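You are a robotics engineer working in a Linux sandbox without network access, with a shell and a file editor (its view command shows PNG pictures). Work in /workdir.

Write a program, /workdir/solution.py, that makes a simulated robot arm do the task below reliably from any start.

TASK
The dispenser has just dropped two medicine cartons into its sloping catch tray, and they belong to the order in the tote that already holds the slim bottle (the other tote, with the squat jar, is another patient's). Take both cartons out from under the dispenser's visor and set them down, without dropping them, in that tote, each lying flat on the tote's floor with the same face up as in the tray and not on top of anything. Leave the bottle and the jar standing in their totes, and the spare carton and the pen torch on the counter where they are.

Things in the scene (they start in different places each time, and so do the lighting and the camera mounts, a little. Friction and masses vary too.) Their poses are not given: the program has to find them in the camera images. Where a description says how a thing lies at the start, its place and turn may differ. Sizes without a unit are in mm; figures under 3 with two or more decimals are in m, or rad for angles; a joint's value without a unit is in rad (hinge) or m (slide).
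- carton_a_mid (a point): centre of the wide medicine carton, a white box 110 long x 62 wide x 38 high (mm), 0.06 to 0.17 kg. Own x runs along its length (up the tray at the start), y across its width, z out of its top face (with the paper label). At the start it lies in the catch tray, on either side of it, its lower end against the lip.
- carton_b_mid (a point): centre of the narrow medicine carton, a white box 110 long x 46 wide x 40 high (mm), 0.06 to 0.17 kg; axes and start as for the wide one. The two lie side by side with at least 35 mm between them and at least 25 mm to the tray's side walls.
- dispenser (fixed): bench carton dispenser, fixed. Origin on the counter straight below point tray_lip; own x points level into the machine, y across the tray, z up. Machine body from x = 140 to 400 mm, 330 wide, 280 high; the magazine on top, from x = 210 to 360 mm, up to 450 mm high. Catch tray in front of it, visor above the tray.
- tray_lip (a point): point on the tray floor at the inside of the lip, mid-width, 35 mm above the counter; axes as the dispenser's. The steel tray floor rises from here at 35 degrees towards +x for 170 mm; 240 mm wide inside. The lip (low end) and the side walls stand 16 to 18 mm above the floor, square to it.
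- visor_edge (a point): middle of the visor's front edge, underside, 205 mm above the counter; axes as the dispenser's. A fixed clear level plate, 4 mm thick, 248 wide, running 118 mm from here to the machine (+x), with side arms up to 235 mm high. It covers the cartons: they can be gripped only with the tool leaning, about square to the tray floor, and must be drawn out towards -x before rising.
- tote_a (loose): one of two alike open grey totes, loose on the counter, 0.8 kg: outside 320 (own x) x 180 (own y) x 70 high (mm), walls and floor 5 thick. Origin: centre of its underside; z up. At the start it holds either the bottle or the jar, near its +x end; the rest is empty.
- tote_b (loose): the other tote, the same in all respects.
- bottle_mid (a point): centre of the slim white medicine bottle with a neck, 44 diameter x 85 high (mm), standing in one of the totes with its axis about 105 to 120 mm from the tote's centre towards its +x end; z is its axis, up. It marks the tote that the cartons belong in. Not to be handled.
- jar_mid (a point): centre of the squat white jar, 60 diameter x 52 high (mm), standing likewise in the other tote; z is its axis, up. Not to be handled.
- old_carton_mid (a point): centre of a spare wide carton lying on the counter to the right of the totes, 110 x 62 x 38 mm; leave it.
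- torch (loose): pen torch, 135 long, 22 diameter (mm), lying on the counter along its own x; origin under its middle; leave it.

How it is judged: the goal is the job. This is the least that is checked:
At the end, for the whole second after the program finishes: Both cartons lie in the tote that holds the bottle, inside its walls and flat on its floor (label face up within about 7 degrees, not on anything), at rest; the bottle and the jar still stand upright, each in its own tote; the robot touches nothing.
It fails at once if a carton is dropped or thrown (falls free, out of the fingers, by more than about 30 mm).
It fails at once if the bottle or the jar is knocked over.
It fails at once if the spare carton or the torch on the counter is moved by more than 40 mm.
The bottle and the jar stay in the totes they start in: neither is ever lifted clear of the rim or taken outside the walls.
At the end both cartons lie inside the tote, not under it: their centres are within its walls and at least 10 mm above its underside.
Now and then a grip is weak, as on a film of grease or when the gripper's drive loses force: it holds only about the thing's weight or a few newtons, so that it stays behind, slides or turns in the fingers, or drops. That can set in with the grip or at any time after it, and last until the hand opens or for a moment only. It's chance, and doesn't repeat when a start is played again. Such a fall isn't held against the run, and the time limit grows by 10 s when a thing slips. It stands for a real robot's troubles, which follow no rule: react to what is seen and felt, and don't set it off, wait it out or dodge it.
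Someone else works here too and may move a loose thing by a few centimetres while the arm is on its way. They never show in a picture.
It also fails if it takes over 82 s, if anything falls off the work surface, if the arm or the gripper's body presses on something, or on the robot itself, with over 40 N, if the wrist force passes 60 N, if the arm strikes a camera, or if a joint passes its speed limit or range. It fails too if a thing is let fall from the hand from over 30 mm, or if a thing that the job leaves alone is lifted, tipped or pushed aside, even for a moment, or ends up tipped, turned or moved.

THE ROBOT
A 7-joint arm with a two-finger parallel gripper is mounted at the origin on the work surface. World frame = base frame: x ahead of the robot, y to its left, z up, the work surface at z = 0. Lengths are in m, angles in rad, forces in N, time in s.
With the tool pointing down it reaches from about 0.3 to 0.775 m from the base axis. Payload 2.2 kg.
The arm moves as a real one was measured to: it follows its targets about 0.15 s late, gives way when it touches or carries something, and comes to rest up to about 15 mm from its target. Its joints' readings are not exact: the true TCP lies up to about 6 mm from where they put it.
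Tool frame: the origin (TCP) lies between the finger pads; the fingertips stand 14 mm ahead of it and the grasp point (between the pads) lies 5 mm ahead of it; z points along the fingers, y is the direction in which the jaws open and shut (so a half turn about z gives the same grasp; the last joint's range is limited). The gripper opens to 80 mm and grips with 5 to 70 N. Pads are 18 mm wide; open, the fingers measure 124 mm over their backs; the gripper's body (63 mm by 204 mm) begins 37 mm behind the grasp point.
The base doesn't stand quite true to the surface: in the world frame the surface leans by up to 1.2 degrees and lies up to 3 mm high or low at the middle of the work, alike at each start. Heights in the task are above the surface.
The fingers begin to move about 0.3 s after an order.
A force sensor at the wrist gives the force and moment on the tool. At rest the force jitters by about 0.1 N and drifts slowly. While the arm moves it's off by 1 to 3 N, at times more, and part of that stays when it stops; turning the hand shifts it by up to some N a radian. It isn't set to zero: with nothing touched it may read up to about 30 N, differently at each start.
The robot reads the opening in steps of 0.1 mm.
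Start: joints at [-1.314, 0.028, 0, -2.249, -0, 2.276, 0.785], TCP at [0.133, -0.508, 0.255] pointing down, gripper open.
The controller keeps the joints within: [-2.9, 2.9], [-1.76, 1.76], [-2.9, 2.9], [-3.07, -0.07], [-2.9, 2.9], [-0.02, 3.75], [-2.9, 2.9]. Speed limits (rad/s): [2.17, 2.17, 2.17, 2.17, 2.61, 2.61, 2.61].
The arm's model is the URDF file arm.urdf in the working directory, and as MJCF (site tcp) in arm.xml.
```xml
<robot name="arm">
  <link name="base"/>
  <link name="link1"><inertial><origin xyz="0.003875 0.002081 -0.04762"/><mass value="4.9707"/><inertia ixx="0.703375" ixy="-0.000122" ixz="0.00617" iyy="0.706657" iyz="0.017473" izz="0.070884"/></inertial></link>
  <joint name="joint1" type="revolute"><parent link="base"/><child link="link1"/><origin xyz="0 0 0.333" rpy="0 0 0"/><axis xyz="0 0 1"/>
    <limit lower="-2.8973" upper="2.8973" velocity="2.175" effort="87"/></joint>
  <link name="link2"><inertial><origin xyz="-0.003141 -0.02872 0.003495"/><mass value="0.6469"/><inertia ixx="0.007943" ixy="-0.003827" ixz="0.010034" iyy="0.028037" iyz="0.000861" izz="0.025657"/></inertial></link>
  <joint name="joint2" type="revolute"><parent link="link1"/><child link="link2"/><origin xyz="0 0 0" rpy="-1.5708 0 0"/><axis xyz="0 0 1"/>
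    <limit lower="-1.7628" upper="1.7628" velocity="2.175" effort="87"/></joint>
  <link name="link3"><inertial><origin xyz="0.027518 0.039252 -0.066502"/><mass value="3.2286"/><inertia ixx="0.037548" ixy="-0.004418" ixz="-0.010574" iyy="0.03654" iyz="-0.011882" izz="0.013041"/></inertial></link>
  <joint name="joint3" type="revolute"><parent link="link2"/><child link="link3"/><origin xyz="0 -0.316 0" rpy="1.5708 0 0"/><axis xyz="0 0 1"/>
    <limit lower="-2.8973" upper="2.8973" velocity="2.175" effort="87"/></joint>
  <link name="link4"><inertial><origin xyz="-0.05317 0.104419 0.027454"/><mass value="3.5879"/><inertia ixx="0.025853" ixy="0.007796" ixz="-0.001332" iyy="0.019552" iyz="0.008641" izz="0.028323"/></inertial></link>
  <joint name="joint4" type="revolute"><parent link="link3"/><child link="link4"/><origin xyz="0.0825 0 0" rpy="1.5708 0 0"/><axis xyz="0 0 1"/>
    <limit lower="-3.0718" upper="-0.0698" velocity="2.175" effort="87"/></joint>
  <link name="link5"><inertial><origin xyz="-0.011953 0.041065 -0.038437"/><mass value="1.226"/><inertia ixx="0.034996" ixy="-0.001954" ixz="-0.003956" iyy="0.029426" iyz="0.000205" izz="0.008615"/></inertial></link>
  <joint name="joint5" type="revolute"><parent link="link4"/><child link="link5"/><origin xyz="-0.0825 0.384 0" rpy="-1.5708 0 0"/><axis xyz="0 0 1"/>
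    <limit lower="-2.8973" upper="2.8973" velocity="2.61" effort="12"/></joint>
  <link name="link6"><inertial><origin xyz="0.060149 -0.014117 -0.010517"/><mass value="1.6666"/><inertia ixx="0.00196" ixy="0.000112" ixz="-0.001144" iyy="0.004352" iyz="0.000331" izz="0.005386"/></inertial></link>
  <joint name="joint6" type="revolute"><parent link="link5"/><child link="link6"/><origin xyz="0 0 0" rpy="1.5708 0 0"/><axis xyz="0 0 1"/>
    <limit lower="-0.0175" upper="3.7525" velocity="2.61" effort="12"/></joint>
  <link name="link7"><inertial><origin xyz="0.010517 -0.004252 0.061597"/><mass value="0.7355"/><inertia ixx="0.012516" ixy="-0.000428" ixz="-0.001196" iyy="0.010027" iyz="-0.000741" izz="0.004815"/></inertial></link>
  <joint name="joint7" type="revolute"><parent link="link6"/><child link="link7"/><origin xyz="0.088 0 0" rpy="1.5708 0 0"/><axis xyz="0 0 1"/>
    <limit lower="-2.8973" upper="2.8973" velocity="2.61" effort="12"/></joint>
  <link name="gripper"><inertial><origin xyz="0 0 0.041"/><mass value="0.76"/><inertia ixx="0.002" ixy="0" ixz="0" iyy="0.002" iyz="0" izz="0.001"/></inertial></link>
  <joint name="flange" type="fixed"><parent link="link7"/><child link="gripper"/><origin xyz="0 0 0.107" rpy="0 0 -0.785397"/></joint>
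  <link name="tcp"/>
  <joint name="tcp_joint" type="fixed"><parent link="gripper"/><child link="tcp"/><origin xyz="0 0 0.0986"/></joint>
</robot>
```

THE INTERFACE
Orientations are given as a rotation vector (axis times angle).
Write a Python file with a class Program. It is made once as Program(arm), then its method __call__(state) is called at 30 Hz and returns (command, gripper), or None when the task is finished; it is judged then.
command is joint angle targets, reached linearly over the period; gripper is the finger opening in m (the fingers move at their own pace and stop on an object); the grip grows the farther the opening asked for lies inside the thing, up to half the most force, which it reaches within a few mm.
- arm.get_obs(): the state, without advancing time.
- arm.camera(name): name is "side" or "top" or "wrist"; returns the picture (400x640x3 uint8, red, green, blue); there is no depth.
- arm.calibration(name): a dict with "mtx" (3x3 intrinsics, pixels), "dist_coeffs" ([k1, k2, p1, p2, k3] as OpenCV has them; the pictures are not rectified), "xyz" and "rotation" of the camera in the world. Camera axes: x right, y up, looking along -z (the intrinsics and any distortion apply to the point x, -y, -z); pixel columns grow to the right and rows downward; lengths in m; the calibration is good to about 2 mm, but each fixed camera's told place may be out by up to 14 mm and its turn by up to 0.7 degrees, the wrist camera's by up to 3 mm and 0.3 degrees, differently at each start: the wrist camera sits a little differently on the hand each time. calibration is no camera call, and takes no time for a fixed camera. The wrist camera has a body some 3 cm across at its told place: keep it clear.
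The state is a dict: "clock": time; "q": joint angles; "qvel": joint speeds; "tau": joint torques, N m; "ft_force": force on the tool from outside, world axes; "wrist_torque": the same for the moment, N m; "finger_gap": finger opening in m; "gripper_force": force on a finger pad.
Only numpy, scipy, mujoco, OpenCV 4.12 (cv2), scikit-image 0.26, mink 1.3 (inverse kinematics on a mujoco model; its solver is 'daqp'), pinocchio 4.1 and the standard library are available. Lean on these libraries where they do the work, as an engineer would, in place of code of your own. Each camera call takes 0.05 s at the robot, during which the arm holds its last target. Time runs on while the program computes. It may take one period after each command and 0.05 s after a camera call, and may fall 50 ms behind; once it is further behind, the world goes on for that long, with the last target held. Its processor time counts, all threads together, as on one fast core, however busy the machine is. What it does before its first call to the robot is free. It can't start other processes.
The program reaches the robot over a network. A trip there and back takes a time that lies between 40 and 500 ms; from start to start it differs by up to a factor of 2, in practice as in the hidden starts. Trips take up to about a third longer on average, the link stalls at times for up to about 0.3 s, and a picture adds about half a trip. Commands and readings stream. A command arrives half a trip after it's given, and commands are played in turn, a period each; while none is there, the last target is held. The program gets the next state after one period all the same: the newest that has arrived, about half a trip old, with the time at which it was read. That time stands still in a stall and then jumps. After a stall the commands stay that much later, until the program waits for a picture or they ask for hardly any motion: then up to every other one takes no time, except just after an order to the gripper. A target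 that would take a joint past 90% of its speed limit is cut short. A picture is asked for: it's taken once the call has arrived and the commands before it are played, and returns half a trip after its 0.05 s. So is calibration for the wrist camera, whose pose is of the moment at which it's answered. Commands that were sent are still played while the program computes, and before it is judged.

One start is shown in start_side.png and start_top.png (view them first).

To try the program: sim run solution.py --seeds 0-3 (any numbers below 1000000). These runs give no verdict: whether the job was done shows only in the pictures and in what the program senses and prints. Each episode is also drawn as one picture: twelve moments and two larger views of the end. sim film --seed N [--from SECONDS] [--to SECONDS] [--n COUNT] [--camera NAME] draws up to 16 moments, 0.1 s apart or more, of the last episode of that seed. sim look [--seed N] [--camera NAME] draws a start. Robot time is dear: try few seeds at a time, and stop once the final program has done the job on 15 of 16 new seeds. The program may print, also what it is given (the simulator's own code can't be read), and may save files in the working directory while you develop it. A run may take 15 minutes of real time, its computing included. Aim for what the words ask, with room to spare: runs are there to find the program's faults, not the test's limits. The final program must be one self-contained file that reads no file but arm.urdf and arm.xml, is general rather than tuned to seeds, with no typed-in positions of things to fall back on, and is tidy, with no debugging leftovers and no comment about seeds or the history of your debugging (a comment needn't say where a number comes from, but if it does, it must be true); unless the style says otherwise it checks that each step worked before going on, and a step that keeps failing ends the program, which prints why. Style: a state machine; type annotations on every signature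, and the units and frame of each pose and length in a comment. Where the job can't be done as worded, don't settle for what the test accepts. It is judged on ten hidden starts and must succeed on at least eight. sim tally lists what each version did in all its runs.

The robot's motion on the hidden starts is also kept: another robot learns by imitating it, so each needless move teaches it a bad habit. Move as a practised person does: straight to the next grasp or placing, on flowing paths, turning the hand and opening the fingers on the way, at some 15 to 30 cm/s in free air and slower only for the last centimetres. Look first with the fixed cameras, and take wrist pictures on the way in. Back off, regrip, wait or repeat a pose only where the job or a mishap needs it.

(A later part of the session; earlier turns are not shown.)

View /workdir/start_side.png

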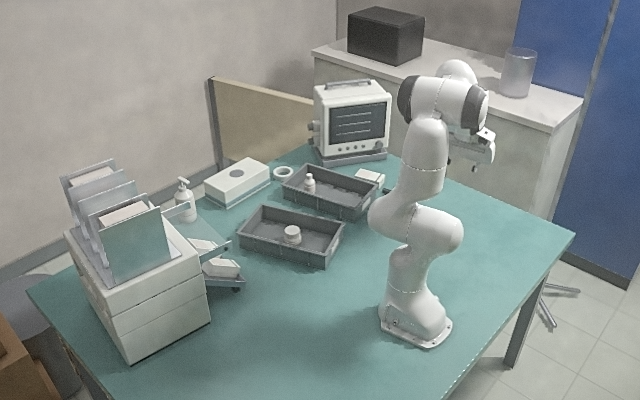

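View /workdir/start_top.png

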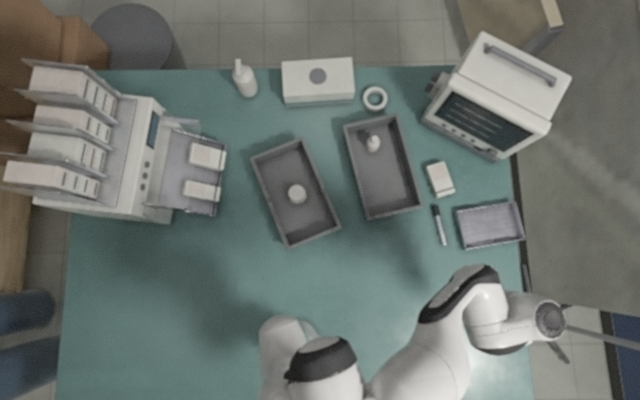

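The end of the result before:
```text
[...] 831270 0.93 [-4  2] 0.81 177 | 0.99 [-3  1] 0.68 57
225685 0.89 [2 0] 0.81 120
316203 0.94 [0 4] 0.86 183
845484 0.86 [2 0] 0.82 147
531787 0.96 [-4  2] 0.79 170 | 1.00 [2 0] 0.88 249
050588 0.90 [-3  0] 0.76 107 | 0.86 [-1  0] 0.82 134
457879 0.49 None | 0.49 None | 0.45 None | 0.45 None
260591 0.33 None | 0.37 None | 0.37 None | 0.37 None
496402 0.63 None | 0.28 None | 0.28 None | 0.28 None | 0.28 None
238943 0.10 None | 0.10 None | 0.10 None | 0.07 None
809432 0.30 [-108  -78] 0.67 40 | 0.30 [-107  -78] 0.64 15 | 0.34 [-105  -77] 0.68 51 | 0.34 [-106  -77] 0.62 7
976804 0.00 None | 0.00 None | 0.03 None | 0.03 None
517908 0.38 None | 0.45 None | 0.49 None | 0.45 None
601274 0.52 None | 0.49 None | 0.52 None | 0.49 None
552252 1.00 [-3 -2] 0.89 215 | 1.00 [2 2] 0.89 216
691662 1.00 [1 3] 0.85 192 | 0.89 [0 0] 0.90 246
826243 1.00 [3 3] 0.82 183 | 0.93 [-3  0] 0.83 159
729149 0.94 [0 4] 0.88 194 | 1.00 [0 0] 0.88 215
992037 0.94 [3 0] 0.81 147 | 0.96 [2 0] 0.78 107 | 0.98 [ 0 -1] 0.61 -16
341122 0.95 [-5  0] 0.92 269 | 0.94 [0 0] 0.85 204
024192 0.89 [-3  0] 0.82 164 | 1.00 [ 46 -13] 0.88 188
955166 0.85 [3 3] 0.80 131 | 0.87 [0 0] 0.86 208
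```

```bash
cd /workdir && wc -l src/*.py && cat src/a_base.py src/b_vision.py
```

```bash
cd /workdir && cat src/c_plan.py src/d_motion.py
```

```bash
cd /workdir && cat src/e_prog.py; cat dev/rec.py dev/lib.py
```

```text
  142 src/a_base.py
  505 src/b_vision.py
  207 src/c_plan.py
  130 src/d_motion.py
  585 src/e_prog.py
 1569 total
"""Take two medicine cartons from a dispenser's tray and lay them in the tote with the bottle.

Conventions: lengths in m, angles in rad, forces in N, times in s. A pose is a 4x4 matrix that
takes a thing's own frame to the world (base) frame, unless its comment names another frame.
"""
from __future__ import annotations

from collections import Counter, deque
from collections.abc import Callable, Generator, Iterable, Sequence
from contextlib import suppress
from dataclasses import dataclass
from enum import Enum, IntEnum, auto
from itertools import product
from typing import Any, NamedTuple

import cv2
import mink
import mujoco
import numpy as np
from scipy.ndimage import convolve1d, distance_transform_edt, map_coordinates
from scipy.spatial.transform import Rotation

Array = np.ndarray
State = dict[str, Any]
Command = tuple[Array, float]  # joint targets (rad), finger opening (m)

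cv2.setNumThreads(1)


# ---------------------------------------------------------------------------------------------
# Poses
# ---------------------------------------------------------------------------------------------

def pose(xyz: Sequence[float] | Array = (0, 0, 0), rotvec: Sequence[float] | Array = (0, 0, 0)) -> Array:
    """Pose(s) from position(s) (m) and rotation vector(s) (rad), both in the parent frame."""
    xyz, rotvec = np.broadcast_arrays(np.asarray(xyz, float), np.asarray(rotvec, float))
    out = np.tile(np.eye(4), (*xyz.shape[:-1], 1, 1))
    out[..., :3, :3] = Rotation.from_rotvec(rotvec.copy()).as_matrix()
    out[..., :3, 3] = xyz
    return out


def level_pose(x: Array | float, y: Array | float, yaw: Array | float = 0.0, z: Array | float = 0.0) -> Array:
    """Pose(s) at x, y, z (m), turned by yaw (rad) about the parent frame's z."""
    x, y, z, yaw = np.broadcast_arrays(x, y, z, yaw)
    return pose(np.stack([x, y, z], -1), np.stack([0 * yaw, 0 * yaw, yaw], -1))


def grid(*axes: Sequence[float] | Array) -> list[Array]:
    """All combinations of the given values, as one flat array per axis."""
    return [axis.ravel() for axis in np.meshgrid(*axes, indexing="ij")]


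def span(half: float, step: float) -> Array:
    """Evenly spaced values from -half to half."""
    return np.linspace(-half, half, 2 * round(half / step) + 1)


def inv(frame: Array) -> Array:
    return np.linalg.inv(frame)


def transform(frame: Array, points: Array | Sequence[Any]) -> Array:
    """Points (m) from a frame into its parent; a stack of frames gives a stack of results."""
    points = np.asarray(points, float)
    shift = frame[..., None, :3, 3] if points.ndim > 1 else frame[..., :3, 3]
    return points @ np.swapaxes(frame[..., :3, :3], -1, -2) + shift


def raised(frame: Array, height: float) -> Array:
    """The pose moved straight up by height (m)."""
    return pose((0, 0, height)) @ frame


def yaw_of(frame: Array) -> float:
    return float(np.arctan2(frame[1, 0], frame[0, 0]))


def tilt_of(frame: Array) -> float:
    """Angle (rad) between a frame's z and its parent's."""
    return float(np.arccos(np.clip(frame[2, 2], -1, 1)))


def wrap(angle: Array | float) -> Array:
    return (np.asarray(angle) + np.pi) % (2 * np.pi) - np.pi


def box_corners(low: Sequence[float] | Array, high: Sequence[float] | Array) -> Array:
    return np.array(list(product(*zip(low, high))))


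# ---------------------------------------------------------------------------------------------
# Sizes of the things and of the hand (m, each in its own frame)
# ---------------------------------------------------------------------------------------------

WIDE_SIZE = np.array([0.110, 0.062, 0.038])
NARROW_SIZE = np.array([0.110, 0.046, 0.040])
STRIPE_X = (-0.0435, -0.0377)  # the grey stripe across a carton's top face
LABEL_X, LABEL_MARGIN = -0.0028, 0.007  # the label's edge nearer the stripe; its inset from the sides

TRAY_SLOPE = np.radians(35)
TRAY = pose((0, 0, 0.035), (0, -TRAY_SLOPE, 0))  # in the dispenser: at the lip, x up the floor
TRAY_HALF_WIDTH = 0.120  # inside
TRAY_WALL = 0.005
LIP_HEIGHT = 0.018
TRAY_WALL_HEIGHT = 0.016
MACHINE_FRONT, MACHINE_HALF_WIDTH, MACHINE_HEIGHT = 0.140, 0.165, 0.280
VISOR = (0.022, -0.128, 0.205), (0.140, 0.128, 0.235)  # opposite corners, with its side arms

TOTE_INSIDE = np.array([0.155, 0.085])  # half length and half width
TOTE_RIM = np.array([0.165, 0.095])  # the same over the rim, which stands out from the walls
TOTE_HEIGHT = 0.070
TOTE_FLOOR = 0.005

BOTTLE_RADIUS, CAP_RADIUS, BOTTLE_HEIGHT = 0.022, 0.011, 0.085
# Outlines as (height, radius) from the base up.
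BOTTLE_SHAPE = ((0.0, BOTTLE_RADIUS), (0.055, BOTTLE_RADIUS), (BOTTLE_HEIGHT, CAP_RADIUS))
JAR_SHAPE = ((0.0, 0.030), (0.052, 0.029))

MAX_OPENING = 0.080
FINGERTIP = 0.014  # along the tool's z
PAD_CENTRE = 0.007  # along the tool's z: the middle of the part of a pad that is on a carton
FINGER_HALF_WIDTH = 0.010
FINGER_THICKNESS = 0.022
FINGERTIP_THICKNESS = 0.015
HAND_HALF = (0.0315, 0.102)  # the gripper's body along the tool's x and y
CAMERA_RADIUS = 0.015
CAMERA_REACH = 0.080  # the wrist camera's distance from the fingers along the tool's x

# The TCP's height over a held carton's underside. The grip is shallow so that the gripper's
# body, which is wider than a tote, is still above the rim when the carton is on the floor.
GRIP_HEIGHT = 0.039
# Where a carton may be gripped, along its own x. Off centre makes room in a crowded tote.
GRIP_OFFSETS = (0.0, -0.018)


def tool_on_carton(size: Array, offset: float) -> Array:
    """The gripping pose in the carton's frame. The camera is over the carton's -x end, which in
    the tray is the low one, away from the visor."""
    return pose((offset, 0, GRIP_HEIGHT - size[2] / 2), (0, np.pi, 0))


# ---------------------------------------------------------------------------------------------
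# Pictures, and fitting edge models to them
# ---------------------------------------------------------------------------------------------

class Cue(IntEnum):
    """How a picture changes across an edge, from its left to its right."""
    DARKER = 0
    TEALER = 1  # the counter is teal in light and in shadow; all that stands on it is grey or white
    EITHER = 2


Segment = tuple[Sequence[float] | Array, Sequence[float] | Array, Cue]  # from, to (m, own frame)


class Edges(NamedTuple):
    point: Array  # (n, 3) m, in the thing's own frame
    along: Array  # (n, 3) m, same frame: the stretch of edge that each point stands for
    cue: Array  # (n,)


class Fit(NamedTuple):
    pose: Array
    support: float  # share of the model's visible edge points that were found in the picture
    evidence: float  # pixels of edge found, less those missed; hidden ones count for nothing


class View:
    """A picture and the camera that took it."""

    def __init__(self, image: Array, calibration: dict[str, Any], camera: Array) -> None:
        """camera: its pose, with x right, y down and z along the line of sight."""
        rgb = cv2.GaussianBlur(image.astype(np.float32), (0, 0), 0.9)
        self.light = np.log(cv2.transform(rgb, np.full((1, 3), 1 / 3)) + 50)
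        self.teal = (rgb[..., 1] - rgb[..., 0]) / (rgb[..., 1] + 10)
        self.layers = cv2.merge([self.light, self.teal])
        self.matrix = np.asarray(calibration["mtx"])
        self.distortion = np.asarray(calibration["dist_coeffs"])
        self.camera = camera
        self.open = np.zeros(image.shape[:2], np.uint8)  # 1 where nothing known is in the way
        self.open[2:-2, 2:-2] = 1

    def project(self, points: Array) -> Array:
        """Pixels of world points (m). The lenses' distortion is radial."""
        local = transform(inv(self.camera), points)
        xy = local[..., :2] / np.maximum(local[..., 2:], 1e-3)
        r2 = np.minimum((xy ** 2).sum(-1, keepdims=True), 2.0)
        k1, k2, _, _, k3 = self.distortion
        return xy * (1 + r2 * (k1 + r2 * (k2 + r2 * k3))) * self.matrix[0, 0] + self.matrix[:2, 2]

    def rays(self, pixels: Array) -> Array:
        """Unit directions (world) in which the pixels look."""
        xy = cv2.undistortPoints(pixels[:, None].astype(float), self.matrix, self.distortion)[:, 0]
        rays = np.c_[xy, np.ones(len(xy))] @ self.camera[:3, :3].T
        return rays / np.linalg.norm(rays, axis=1, keepdims=True)

    def eye(self, frame: Array) -> Array:
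        """The camera's position (m) in the given frame."""
        return transform(inv(frame), self.camera[:3, 3])

    def hide(self, corners: Array) -> None:
        """Ignore whatever lies behind the convex body with these corners (m, world)."""
        hull = cv2.convexHull(np.clip(self.project(corners), -3000, 3000).astype(np.int32))
        cv2.fillConvexPoly(self.open, hull, 0)
        cv2.polylines(self.open, [hull], True, 0, 5)

    def look_into(self, tote: Array) -> None:
        """Ignore all that isn't seen through a tote's opening."""
        height, width = self.open.shape
        pixels = np.stack(grid(np.arange(2.0, height, 4), np.arange(2.0, width, 4))[::-1], 1)
        rays, eye = self.rays(pixels) @ tote[:3, :3], self.eye(tote)
        at_rim = eye[:2] + rays[:, :2] * (eye[2] - TOTE_HEIGHT) / np.maximum(-rays[:, 2:], 1e-3)
        inside = (np.abs(at_rim) < TOTE_INSIDE - 0.002).all(1).reshape(height // 4, -1)
        self.open &= cv2.resize(inside.astype(np.uint8), (width, height), interpolation=cv2.INTER_NEAREST)

    def sees(self, pixels: Array) -> Array:
        return sample(self.open, pixels, cv2.INTER_NEAREST) > 0


def sample(image: Array, pixels: Array, mode: int = cv2.INTER_LINEAR) -> Array:
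    """An image's values at an array of (column, row) positions."""
    rows = np.atleast_2d(pixels).astype(np.float32)
    values = cv2.remap(image, rows.reshape(len(rows), -1, 2), None, mode, borderMode=cv2.BORDER_REPLICATE)
    return values.reshape(*pixels.shape[:-1], *image.shape[2:])


def edges_of(segments: Sequence[Segment], spacing: float) -> Edges:
    """Points about spacing (m) apart along the segments."""
    rows = []
    for start, end, cue in segments:
        step = np.subtract(end, start)
        count = max(1, round(np.linalg.norm(step) / spacing))
        rows += [(start + step * (i + 0.5) / count, step / count, cue) for i in range(count)]
    return Edges(*map(np.array, zip(*rows)))


def loop(corners: Sequence[Any] | Array, cue: Cue) -> list[Segment]:
    return [(corners[i - 1], corners[i], cue) for i in range(len(corners))]


def rectangle(half: Sequence[float] | Array, z: float) -> Array:
    """Corners (m), anticlockwise from above, so that the outside is on each edge's right."""
    return np.array([(sx * half[0], sy * half[1], z) for sx, sy in ((1, 1), (-1, 1), (-1, -1), (1, -1))])


def in_picture(view: View, edges: Edges, frames: Array) -> tuple[Array, Array, Array]:
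    """The edge points' pixels, right-hand unit normals and lengths (pixels), for one pose or a stack."""
    pixels = view.project(transform(frames, edges.point))
    ahead = view.project(transform(frames, edges.point + edges.along)) - pixels
    lengths = np.linalg.norm(ahead, axis=-1) + 1e-9
    return pixels, np.stack([-ahead[..., 1] / lengths, ahead[..., 0] / lengths], -1), lengths


def contrast(view: View, left: Array, right: Array, cue: Array) -> Array:
    """How strongly the picture changes, in the way that the cue asks for, between two pixels."""
    change = sample(view.layers, right) - sample(view.layers, left)
    light, teal = change[..., 0], change[..., 1]
    return np.where(cue == Cue.DARKER, -light, np.where(cue == Cue.TEALER, teal, np.abs(light)))


def mean_contrast(view: View, edges: Edges, frame: Array) -> float:
    pixels, normals, _ = in_picture(view, edges, frame)
    return float((contrast(view, pixels - normals, pixels + normals, edges.cue) * view.sees(pixels)).mean())


def edge_scores(view: View, edges: Edges, frames: Array, blur: float) -> Array:
    """For each pose in a stack, how well the edges are seen within blur pixels."""
    pixels, normals, _ = in_picture(view, edges, frames)
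    found = np.tanh(contrast(view, pixels - blur * normals, pixels + blur * normals, edges.cue) / 0.12)
    return ((found - 0.2) * view.sees(pixels)).mean(-1)


def fit_pose(view: View, edges: Edges, guess: Array, spread: Sequence[float] | Array,
             reaches: Sequence[int] = (6, 4, 3, 2)) -> Fit:
    """Move a pose until its edges lie on those of the picture.

    spread: how far the guess may be off, along (m) and about (rad) its own x, y and z.
    reaches: how far (pixels) to look for each edge in successive rounds.
    """
    scale = np.asarray(spread, float)
    nudges = 0.01 * np.vstack([np.zeros(6), np.eye(6)])
    shift = np.zeros(6)  # in units of spread
    for reach in reaches:
        trials = (shift + nudges) * scale
        pixels, normals, lengths = in_picture(view, edges, guess @ pose(trials[:, :3], trials[:, 3:]))
        jacobian = ((pixels[1:] - pixels[0]) * normals[0]).sum(-1).T / 0.01
        steps = span(reach, 0.25)
        line = pixels[0][:, None] + steps[:, None] * normals[0][:, None]
        response = contrast(view, line - normals[0][:, None], line + normals[0][:, None], edges.cue[:, None])
        best = (response * np.exp(-0.5 * (steps / reach) ** 2)).argmax(1)
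        strength, miss = response[np.arange(len(best)), best], steps[best]
        seen = view.sees(pixels[0])
        trust = np.clip((strength - 0.01) / 0.04, 0, 1) * seen
        change = np.zeros(6)
        for _ in range(4):
            weight = trust / (1 + ((miss - jacobian @ change) / (0.3 * reach)) ** 2)
            change = np.linalg.solve(jacobian.T @ (weight[:, None] * jacobian) + np.eye(6),
                                     jacobian.T @ (weight * miss) - shift)
        shift = shift + change
    left_over = np.abs(miss - jacobian @ change)
    found = (trust > 0.25) & (left_over < 1.3)
    return Fit(guess @ pose(*np.split(shift * scale, 2)), float(found.sum() / max(seen.sum(), 0.25 * len(seen))),
               float((found * (1.3 - 0.4 * left_over + 0.7 * np.tanh(strength / 0.08)) - seen) @ lengths[0]))


def best_of(fits: Iterable[Fit]) -> Fit:
    return max(fits, key=lambda fit: fit.evidence)


def promising_poses(view: View, edges: Edges, candidates: Array, blur: int, count: int, apart: float) -> list[Array]:
    """The few best of the candidate poses, each at least apart (m) from the others."""
    scores = edge_scores(view, Edges(*(column[::2] for column in edges)), candidates, blur)
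    chosen = []
    for _ in range(count):
        chosen.append(candidates[scores.argmax()])
        scores[np.linalg.norm(candidates[:, :3] - chosen[-1][:3], axis=1) @ (0.03, 0.03, 0, 1) < apart] = -2
    return chosen


def promising_fits(view: View, edges: Edges, candidates: Array, blur: int, spread: Sequence[float],
                   tries: int = 3) -> list[Fit]:
    """Fits from the few best, and distinct, candidate poses; the best comes first."""
< truncated lines 330-392 >
...rray([np.c_[r * np.cos(turn), r * np.sin(turn), np.full(len(turn), z)] for z, r in shape])
    body = rings[:2].reshape(-1, 3)
    on_floor = (body - eye)[:, :2] / (eye[2] - body[:, 2:])
    hull = cv2.convexHull(on_floor.astype(np.float32), clockwise=False, returnPoints=False).ravel()
    return edges_of(loop(body[hull], outline) + 2 * loop(rings[-1], Cue.DARKER), 0.006)


def pad_edges(opening: float) -> Edges:
    """The outline of the dark finger pads in the wrist picture, in the tool's frame."""
    y = opening / 2
    right = [((-0.0099, y, 0.0108), (-0.0057, y, 0.0124)),
             ((0.0088, y + 0.001, 0.0103), (0.0088, y + 0.006, 0.0103))]
    mirror = np.array([1, -1, 1])
    return edges_of([(a, b, Cue.DARKER) for a, b in right]
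                    + [(b * mirror, a * mirror, Cue.DARKER) for a, b in right], 0.0006)


def finger_bodies(opening: float) -> list[Array]:
    """Corners (m, tool frame) of the fingers."""
    y, w = opening / 2, FINGER_HALF_WIDTH
    tip = box_corners((-w, y, -0.006), (w, y + FINGERTIP_THICKNESS, FINGERTIP - 0.002))
    root = box_corners((-w, y + 0.004, -0.032), (w, y + FINGER_THICKNESS + 0.005, -0.030))
    return [np.vstack([tip, root]) * (1, side, 1) for side in (-1, 1)]


TRAY_EDGES, DISPENSER_EDGES, TOTE_EDGES = edges_of(tray_segments(), 0.005), dispenser_edges(), tote_edges()


# ---------------------------------------------------------------------------------------------
# Finding things from the top camera
# ---------------------------------------------------------------------------------------------

MAP_CELL = 0.006  # m
MAP_X = np.arange(0.05, 0.95, MAP_CELL)  # m, world: the counter ahead of the robot
MAP_Y = np.arange(-0.75, 0.85, MAP_CELL)
MAP_POINTS = np.stack(np.meshgrid(MAP_X, MAP_Y, [0.06], indexing="ij"), -1)[:, :, 0]  # at rim level
REACH = 0.775  # m from the base axis

# Footprints as bands (x from, x to, |y| from, |y| to, weight), m in the thing's own frame.
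# Positive weights ask for bare counter, negative ones for the thing itself.
Band = tuple[float, float, float, float, float]
TOTE_FOOTPRINT = ((-0.155, 0.155, 0, 0.085, -0.5), (-0.155, 0.155, 0.07, 0.085, -0.25),
                  (0.14, 0.155, 0, 0.085, -0.125), (-0.155, -0.14, 0, 0.085, -0.125),
                  (-0.16, 0.16, 0.098, 0.112, 0.5), (0.168, 0.182, 0, 0.09, 0.25),
                  (-0.182, -0.168, 0, 0.09, 0.25))
DISPENSER_FOOTPRINT = ((-0.008, 0.03, 0, 0.115, -0.3), (0, 0.07, 0.09, 0.118, -0.3), (0.07, 0.2, 0, 0.12, -0.4),
                       (-0.05, -0.022, 0, 0.12, 0.5), (-0.01, 0.06, 0.135, 0.16, 0.5))
# Spreads, as fit_pose takes them, of things known to be level on the counter and upright in a tote.
ON_COUNTER = (0.01, 0.01, 1e-4, 1e-4, 1e-4, 0.06)
STANDING = (0.005, 0.005, 1e-4, 1e-4, 1e-4, 1e-4)


def counter_map(view: View) -> Array:
    """The top picture as a map: 1 for bare counter, 0 for things on it."""
    teal = sample(view.teal, view.project(MAP_POINTS))
    return np.clip((teal / np.percentile(teal, 75) - 0.15) / 0.55, 0, 1).astype(np.float32)


def under_tote(tote: Array, margin: float) -> Array:
    """The map's cells that a tote covers, and those within margin (m) of it."""
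    return (np.abs(transform(inv(tote), MAP_POINTS)[..., :2]) < TOTE_RIM + margin).all(-1)


def footprint_matches(counter: Array, bands: Sequence[Band], yaws: Array, count: int) -> list[Array]:
    """The poses within the arm's reach at which a footprint best matches the map."""
    side = span(0.24, MAP_CELL)
    across, along = np.meshgrid(side, side)
    padded = np.pad(counter, len(side) // 2)
    scores = []
    for yaw in yaws:
        x = np.cos(yaw) * along + np.sin(yaw) * across
        y = np.abs(np.cos(yaw) * across - np.sin(yaw) * along)
        kernel = np.zeros(x.shape, np.float32)
        for x0, x1, y0, y1, weight in bands:
            band = (x > x0) & (x < x1) & (y >= y0) & (y < y1)
            kernel[band] += weight / band.sum()
        scores.append(cv2.matchTemplate(padded, kernel, cv2.TM_CCORR))
    best, which = np.max(scores, 0), np.argmax(scores, 0)
    best[np.linalg.norm(MAP_POINTS[..., :2], axis=-1) > REACH] = -1
    found = []
    for _ in range(count):
        cell = np.unravel_index(best.argmax(), best.shape)
        found.append(level_pose(*MAP_POINTS[cell][:2], yaws[which[cell]]))
        best[np.linalg.norm(MAP_POINTS - MAP_POINTS[cell], axis=-1) < 0.15] = -1
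    return found


def find_totes(view: View, counter: Array) -> list[Fit]:
    guesses = footprint_matches(counter, TOTE_FOOTPRINT, np.radians(np.arange(0, 180, 6)), 4)
    fits = [fit_pose(view, TOTE_EDGES, guess, ON_COUNTER, (4, 3, 2)) for guess in guesses]
    return sorted(fits, key=lambda fit: -fit.evidence)[:2]


def find_dispenser(view: View, counter: Array) -> Fit:
    """counter: the map with the totes taken out."""
    guesses = footprint_matches(counter, DISPENSER_FOOTPRINT, np.radians(np.arange(-180, 180, 8)), 5)
    around = level_pose(*grid(span(0.012, 0.006), span(0.012, 0.006), span(0.1, 0.025)))
    candidates = np.concatenate([guess @ around for guess in guesses])
    return promising_fits(view, DISPENSER_EDGES, candidates, 2, ON_COUNTER)[0]


def places_in_tote(tote: Array, radius: float, step: float) -> Array:
    """Base poses, step (m) apart, at which a round thing of that radius (m) can stand in a tote."""
    room = TOTE_INSIDE - radius + 0.002
    return tote @ level_pose(*grid(span(room[0], step), span(room[1], step)), z=TOTE_FLOOR)


def find_vessel(view: View, tote: Array, shape: Sequence[tuple[float, float]]) -> tuple[Array, float]:
    """The base pose at which the bottle's or jar's shape best fits in a tote, and its contrast there."""
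    candidates = places_in_tote(tote, shape[0][1], 0.006)
    base = candidates[len(candidates) // 2]
    for _ in range(2):  # the outline depends on the side from which it is seen
        edges = vessel_edges(shape, view.eye(base), Cue.DARKER)
        base = fit_pose(view, edges, promising_poses(view, edges, candidates, 2, 1, 0)[0], STANDING, (3, 3, 2)).pose
        candidates = candidates[np.linalg.norm(candidates[:, :3, 3] - base[:3, 3], axis=1) < 0.02]
    return base, mean_contrast(view, edges, base)


# ---------------------------------------------------------------------------------------------
# Finding things from the wrist camera
# ---------------------------------------------------------------------------------------------

def find_hand(view: View, tool: Array, opening: float) -> Fit:
    """Where the hand really is in the wrist picture, which tells how the camera sits on it."""
    around = pose(np.stack(grid(*[span(0.004, 0.001)] * 3), -1))
    return promising_fits(view, pad_edges(opening), tool @ around, 2, [0.003] * 3 + [1e-5] * 3, 1)[0]


def find_tray(view: View, guess: Array) -> Fit:
    """The dispenser's pose, from a guess that may be off by a few centimetres."""
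    around = level_pose(*grid(span(0.04, 0.005), span(0.04, 0.005), span(0.06, 0.03), span(0.006, 0.006)))
    return promising_fits(view, TRAY_EDGES, guess @ around, 9, (0.01, 0.01, 0.006, 0.006, 0.006, 0.03))[0]


def fit_carton(view: View, size: Array, guess: Array, spread: Sequence[float], reaches: Sequence[int]) -> Fit:
    return fit_pose(view, carton_edges(size, view.eye(guess)), guess, spread, reaches)


def find_cartons_in_tray(view: View, dispenser: Array, sizes: Sequence[Array]) -> Sequence[Fit]:
    """The poses of the given cartons, each in a place of its own."""
    tray = dispenser @ TRAY
    spread = (0.004, 0.004, 0.0003, 0.003, 0.003, 0.05)
    options = []
    for size in sizes:
        x, y, yaw = grid(np.arange(-0.003, 0.01, 0.003), span(TRAY_HALF_WIDTH - size[1] / 2, 0.002), span(0.15, 0.05))
        candidates = tray @ level_pose(x + size[0] / 2, y, yaw, size[2] / 2)
        options.append([fit_carton(view, size, fit.pose, spread, (3, 2))
                        for fit in promising_fits(view, carton_edges(size), candidates, 3, spread, 6)])

    def merit(fits: Sequence[Fit]) -> float:
        clash = len(fits) == 2 and abs((inv(fits[0].pose) @ fits[1].pose)[1, 3]) < 0.05
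        return sum(fit.evidence for fit in fits) - 1e4 * clash

    return max(product(*options), key=merit)


def find_tote(view: View, guess: Array) -> Fit:
    """A tote's pose, from a guess that may be off by several centimetres."""
    around = level_pose(*grid(span(0.066, 0.006), span(0.066, 0.006), span(0.2, 0.05)))
    spread = (0.01, 0.01, 0.0015, 0.003, 0.003, 0.05)
    fits = promising_fits(view, tote_edges(view.eye(guess)), guess @ around, 7, spread, 4)
    return best_of(fit_pose(view, tote_edges(view.eye(fit.pose)), fit.pose, spread, (5, 3, 2)) for fit in fits)


def find_bottle(view: View, tote: Array) -> Fit | None:
    """The bottle's base pose, found by its cap: next to a glare, its body may be the darker."""
    turn = np.linspace(0, 2 * np.pi, 24, endpoint=False)
    cap = edges_of(loop(np.c_[CAP_RADIUS * np.cos(turn), CAP_RADIUS * np.sin(turn), 0 * turn + BOTTLE_HEIGHT], Cue.DARKER), 1)
    starts = promising_poses(view, cap, places_in_tote(tote, BOTTLE_RADIUS, 0.0025), 4, 4, 0.012)
    fits = [fit_pose(view, vessel_edges(BOTTLE_SHAPE, view.eye(start), Cue.EITHER), start, STANDING) for start in starts]
    fits = [fit for fit in fits if fit.support > 0.6 and mean_contrast(view, cap, fit.pose) > 0.05]
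    return best_of(fits) if fits else None


def find_held_carton(view: View, tool: Array, size: Array, expected: Array) -> Fit:
    """A held carton's pose. Between the pads it can only have slid, or turned about the tool's y.

    expected: its pose in the tool's frame.
    """
    x, z, pitch = grid(span(0.016, 0.002), np.arange(-0.004, 0.013, 0.004), span(0.8, 0.08))
    slips = tool @ pose(np.c_[x, 0 * x, z], np.c_[0 * x, pitch, 0 * x]) @ expected
    spread = (0.003, 0.001, 0.003, 0.01, 0.06, 0.015)
    starts = [tool @ expected, *(fit.pose for fit in promising_fits(view, carton_edges(size), slips, 5, spread))]
    return best_of(fit_carton(view, size, start, spread, (10, 8, 5, 3, 2)) for start in starts)


def refit_carton(view: View, size: Array, guess: Array, floors: Sequence[float]) -> Fit:
    """A carton's pose from a guess that is within a centimetre or two. It is taken to lie flat at
    one of the floors (heights, m) unless leaning explains the picture clearly better."""
    around = level_pose(*grid(span(0.021, 0.003), span(0.021, 0.003), span(0.15, 0.05), span(0.01, 0.01)))
    spread = (0.004, 0.004, 0.005, 0.06, 0.06, 0.05)
    starts = [guess, *promising_poses(view, carton_edges(size), guess @ around, 4, 5, 0.005)]
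    free = best_of(fit_carton(view, size, start, spread, (9, 7, 5, 4, 3)) for start in starts)
    free = fit_carton(view, size, free.pose, spread, (3, 2, 2))
    eye, middle = view.camera[:3, 3], free.pose[:3, 3]
    flats = []
    for z in np.add(floors, size[2] / 2):
        x, y, _ = eye + (middle - eye) * (z - eye[2]) / (middle[2] - eye[2])
        flats.append(fit_carton(view, size, level_pose(x, y, yaw_of(free.pose), z),
                                (0.004, 0.004, 0.001, 0.004, 0.004, 0.05), (6, 4, 3, 2)))
    return best_of(flats) if best_of(flats).evidence > 0.9 * free.evidence else free


def dark_bars(view: View) -> list[Array]:
    """The end pixels of the straight, thin, dark bars that might be a carton's stripe."""
    pixels = np.stack(np.meshgrid(*map(np.arange, view.light.shape[::-1])), -1).astype(np.float32)
    darkness = np.zeros_like(view.light)
    for angle in np.linspace(0, np.pi, 8, endpoint=False):
        across = 8 * np.array([np.cos(angle), np.sin(angle)], np.float32)
        left, right = sample(view.light, pixels - across), sample(view.light, pixels + across)
        darkness = np.maximum(darkness, np.minimum(left, right) - 0.5 * np.abs(left - right) - view.light)
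    bars = []
    for level, opening in product((0.1, 0.17), (3, 5)):
        mask = cv2.morphologyEx((darkness * view.open > level).astype(np.uint8), cv2.MORPH_OPEN,
                                cv2.getStructuringElement(cv2.MORPH_ELLIPSE, (opening, opening)))
        for contour in cv2.findContours(mask, cv2.RETR_EXTERNAL, cv2.CHAIN_APPROX_NONE)[0]:
            centre, sides, degrees = cv2.minAreaRect(contour)
            angle = np.radians(degrees + 90 * (sides[1] > sides[0]))
            ends = centre + np.outer((-0.5, 0.5), max(sides) * np.array([np.cos(angle), np.sin(angle)]))
            if (30 < max(sides) < 190 and 4 < max(sides) / max(min(sides), 1) < 20
                    and all(np.abs(ends - other).max() > 3 for other in bars)):
                bars.append(ends)
    return bars


def find_stray_carton(view: View, size: Array, allowed: Callable[[Array], Array]) -> Fit | None:
    """A carton that has fallen label up, flat or leaning on something, found by its stripe.

    allowed: which of a stack of positions (m, world) may be the carton's.
    """
    eye, edges, half = view.camera[:3, 3], carton_edges(size), size / 2
    way, pitch, roll, stretch, slide = grid((-1, 1), span(0.75, 0.125), span(0.75, 0.15), (1.0, 1.07, 1.14), span(0.003, 0.003))
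    starts = []
    for ends in dark_bars(view):
        a, b = view.rays(ends)
        middle, normal = (a + b) / np.linalg.norm(a + b), np.cross(a, b)
        level = np.cross(normal, (0, 0, 1))  # the stripe's direction if it is level
        level /= np.linalg.norm(level)
        y = Rotation.from_rotvec(np.outer(roll, normal / np.linalg.norm(normal))).apply(np.outer(way, level))
        frames = level_pose(0, 0, np.arctan2(-y[:, 0], y[:, 1])) @ pose(rotvec=np.outer(np.arcsin(y[:, 2]), (1, 0, 0)))
        distance = size[1] * np.linalg.norm(np.cross(y, middle), axis=1) / (stretch * np.linalg.norm(a - b))
        frames[:, :3, 3] = eye + np.outer(distance, middle) + slide[:, None] * y
        frames = frames @ pose(rotvec=np.outer(pitch, (0, 1, 0))) @ pose((-np.mean(STRIPE_X), 0, -half[2]))
        lowest = frames[:, 2, 3] - np.abs(frames[:, 2, :3]) @ half
        frames = frames[(lowest > -0.02) & (lowest < 0.1) & allowed(frames[:, :3, 3])]
        if len(frames):
            starts += promising_poses(view, edges, frames, 3, 5, 0.008)
    if not starts:
        return None
    starts = promising_poses(view, edges, np.array(starts), 3, 14, 0.004)
    fit = best_of(fit_carton(view, size, start, (0.005, 0.005, 0.01, 0.12, 0.12, 0.08), (7, 6, 4, 3, 2)) for start in starts)
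    return fit_carton(view, size, fit.pose, (0.004, 0.004, 0.004, 0.05, 0.05, 0.05), (4, 3, 2))


def label_up(view: View, size: Array, carton: Array) -> bool:
    """Whether the stripe is where it should be if the face that was fitted is the top one."""
    x, y = grid((STRIPE_X[0] - 0.004, np.mean(STRIPE_X), STRIPE_X[1] + 0.004), span(0.016, 0.004))
    before, stripe, after = sample(view.light, view.project(transform(
        carton, np.c_[x, y, 0 * x + size[2] / 2]))).reshape(3, -1)
    return bool(np.median(np.minimum(before, after) - stripe) > 0.08)
```

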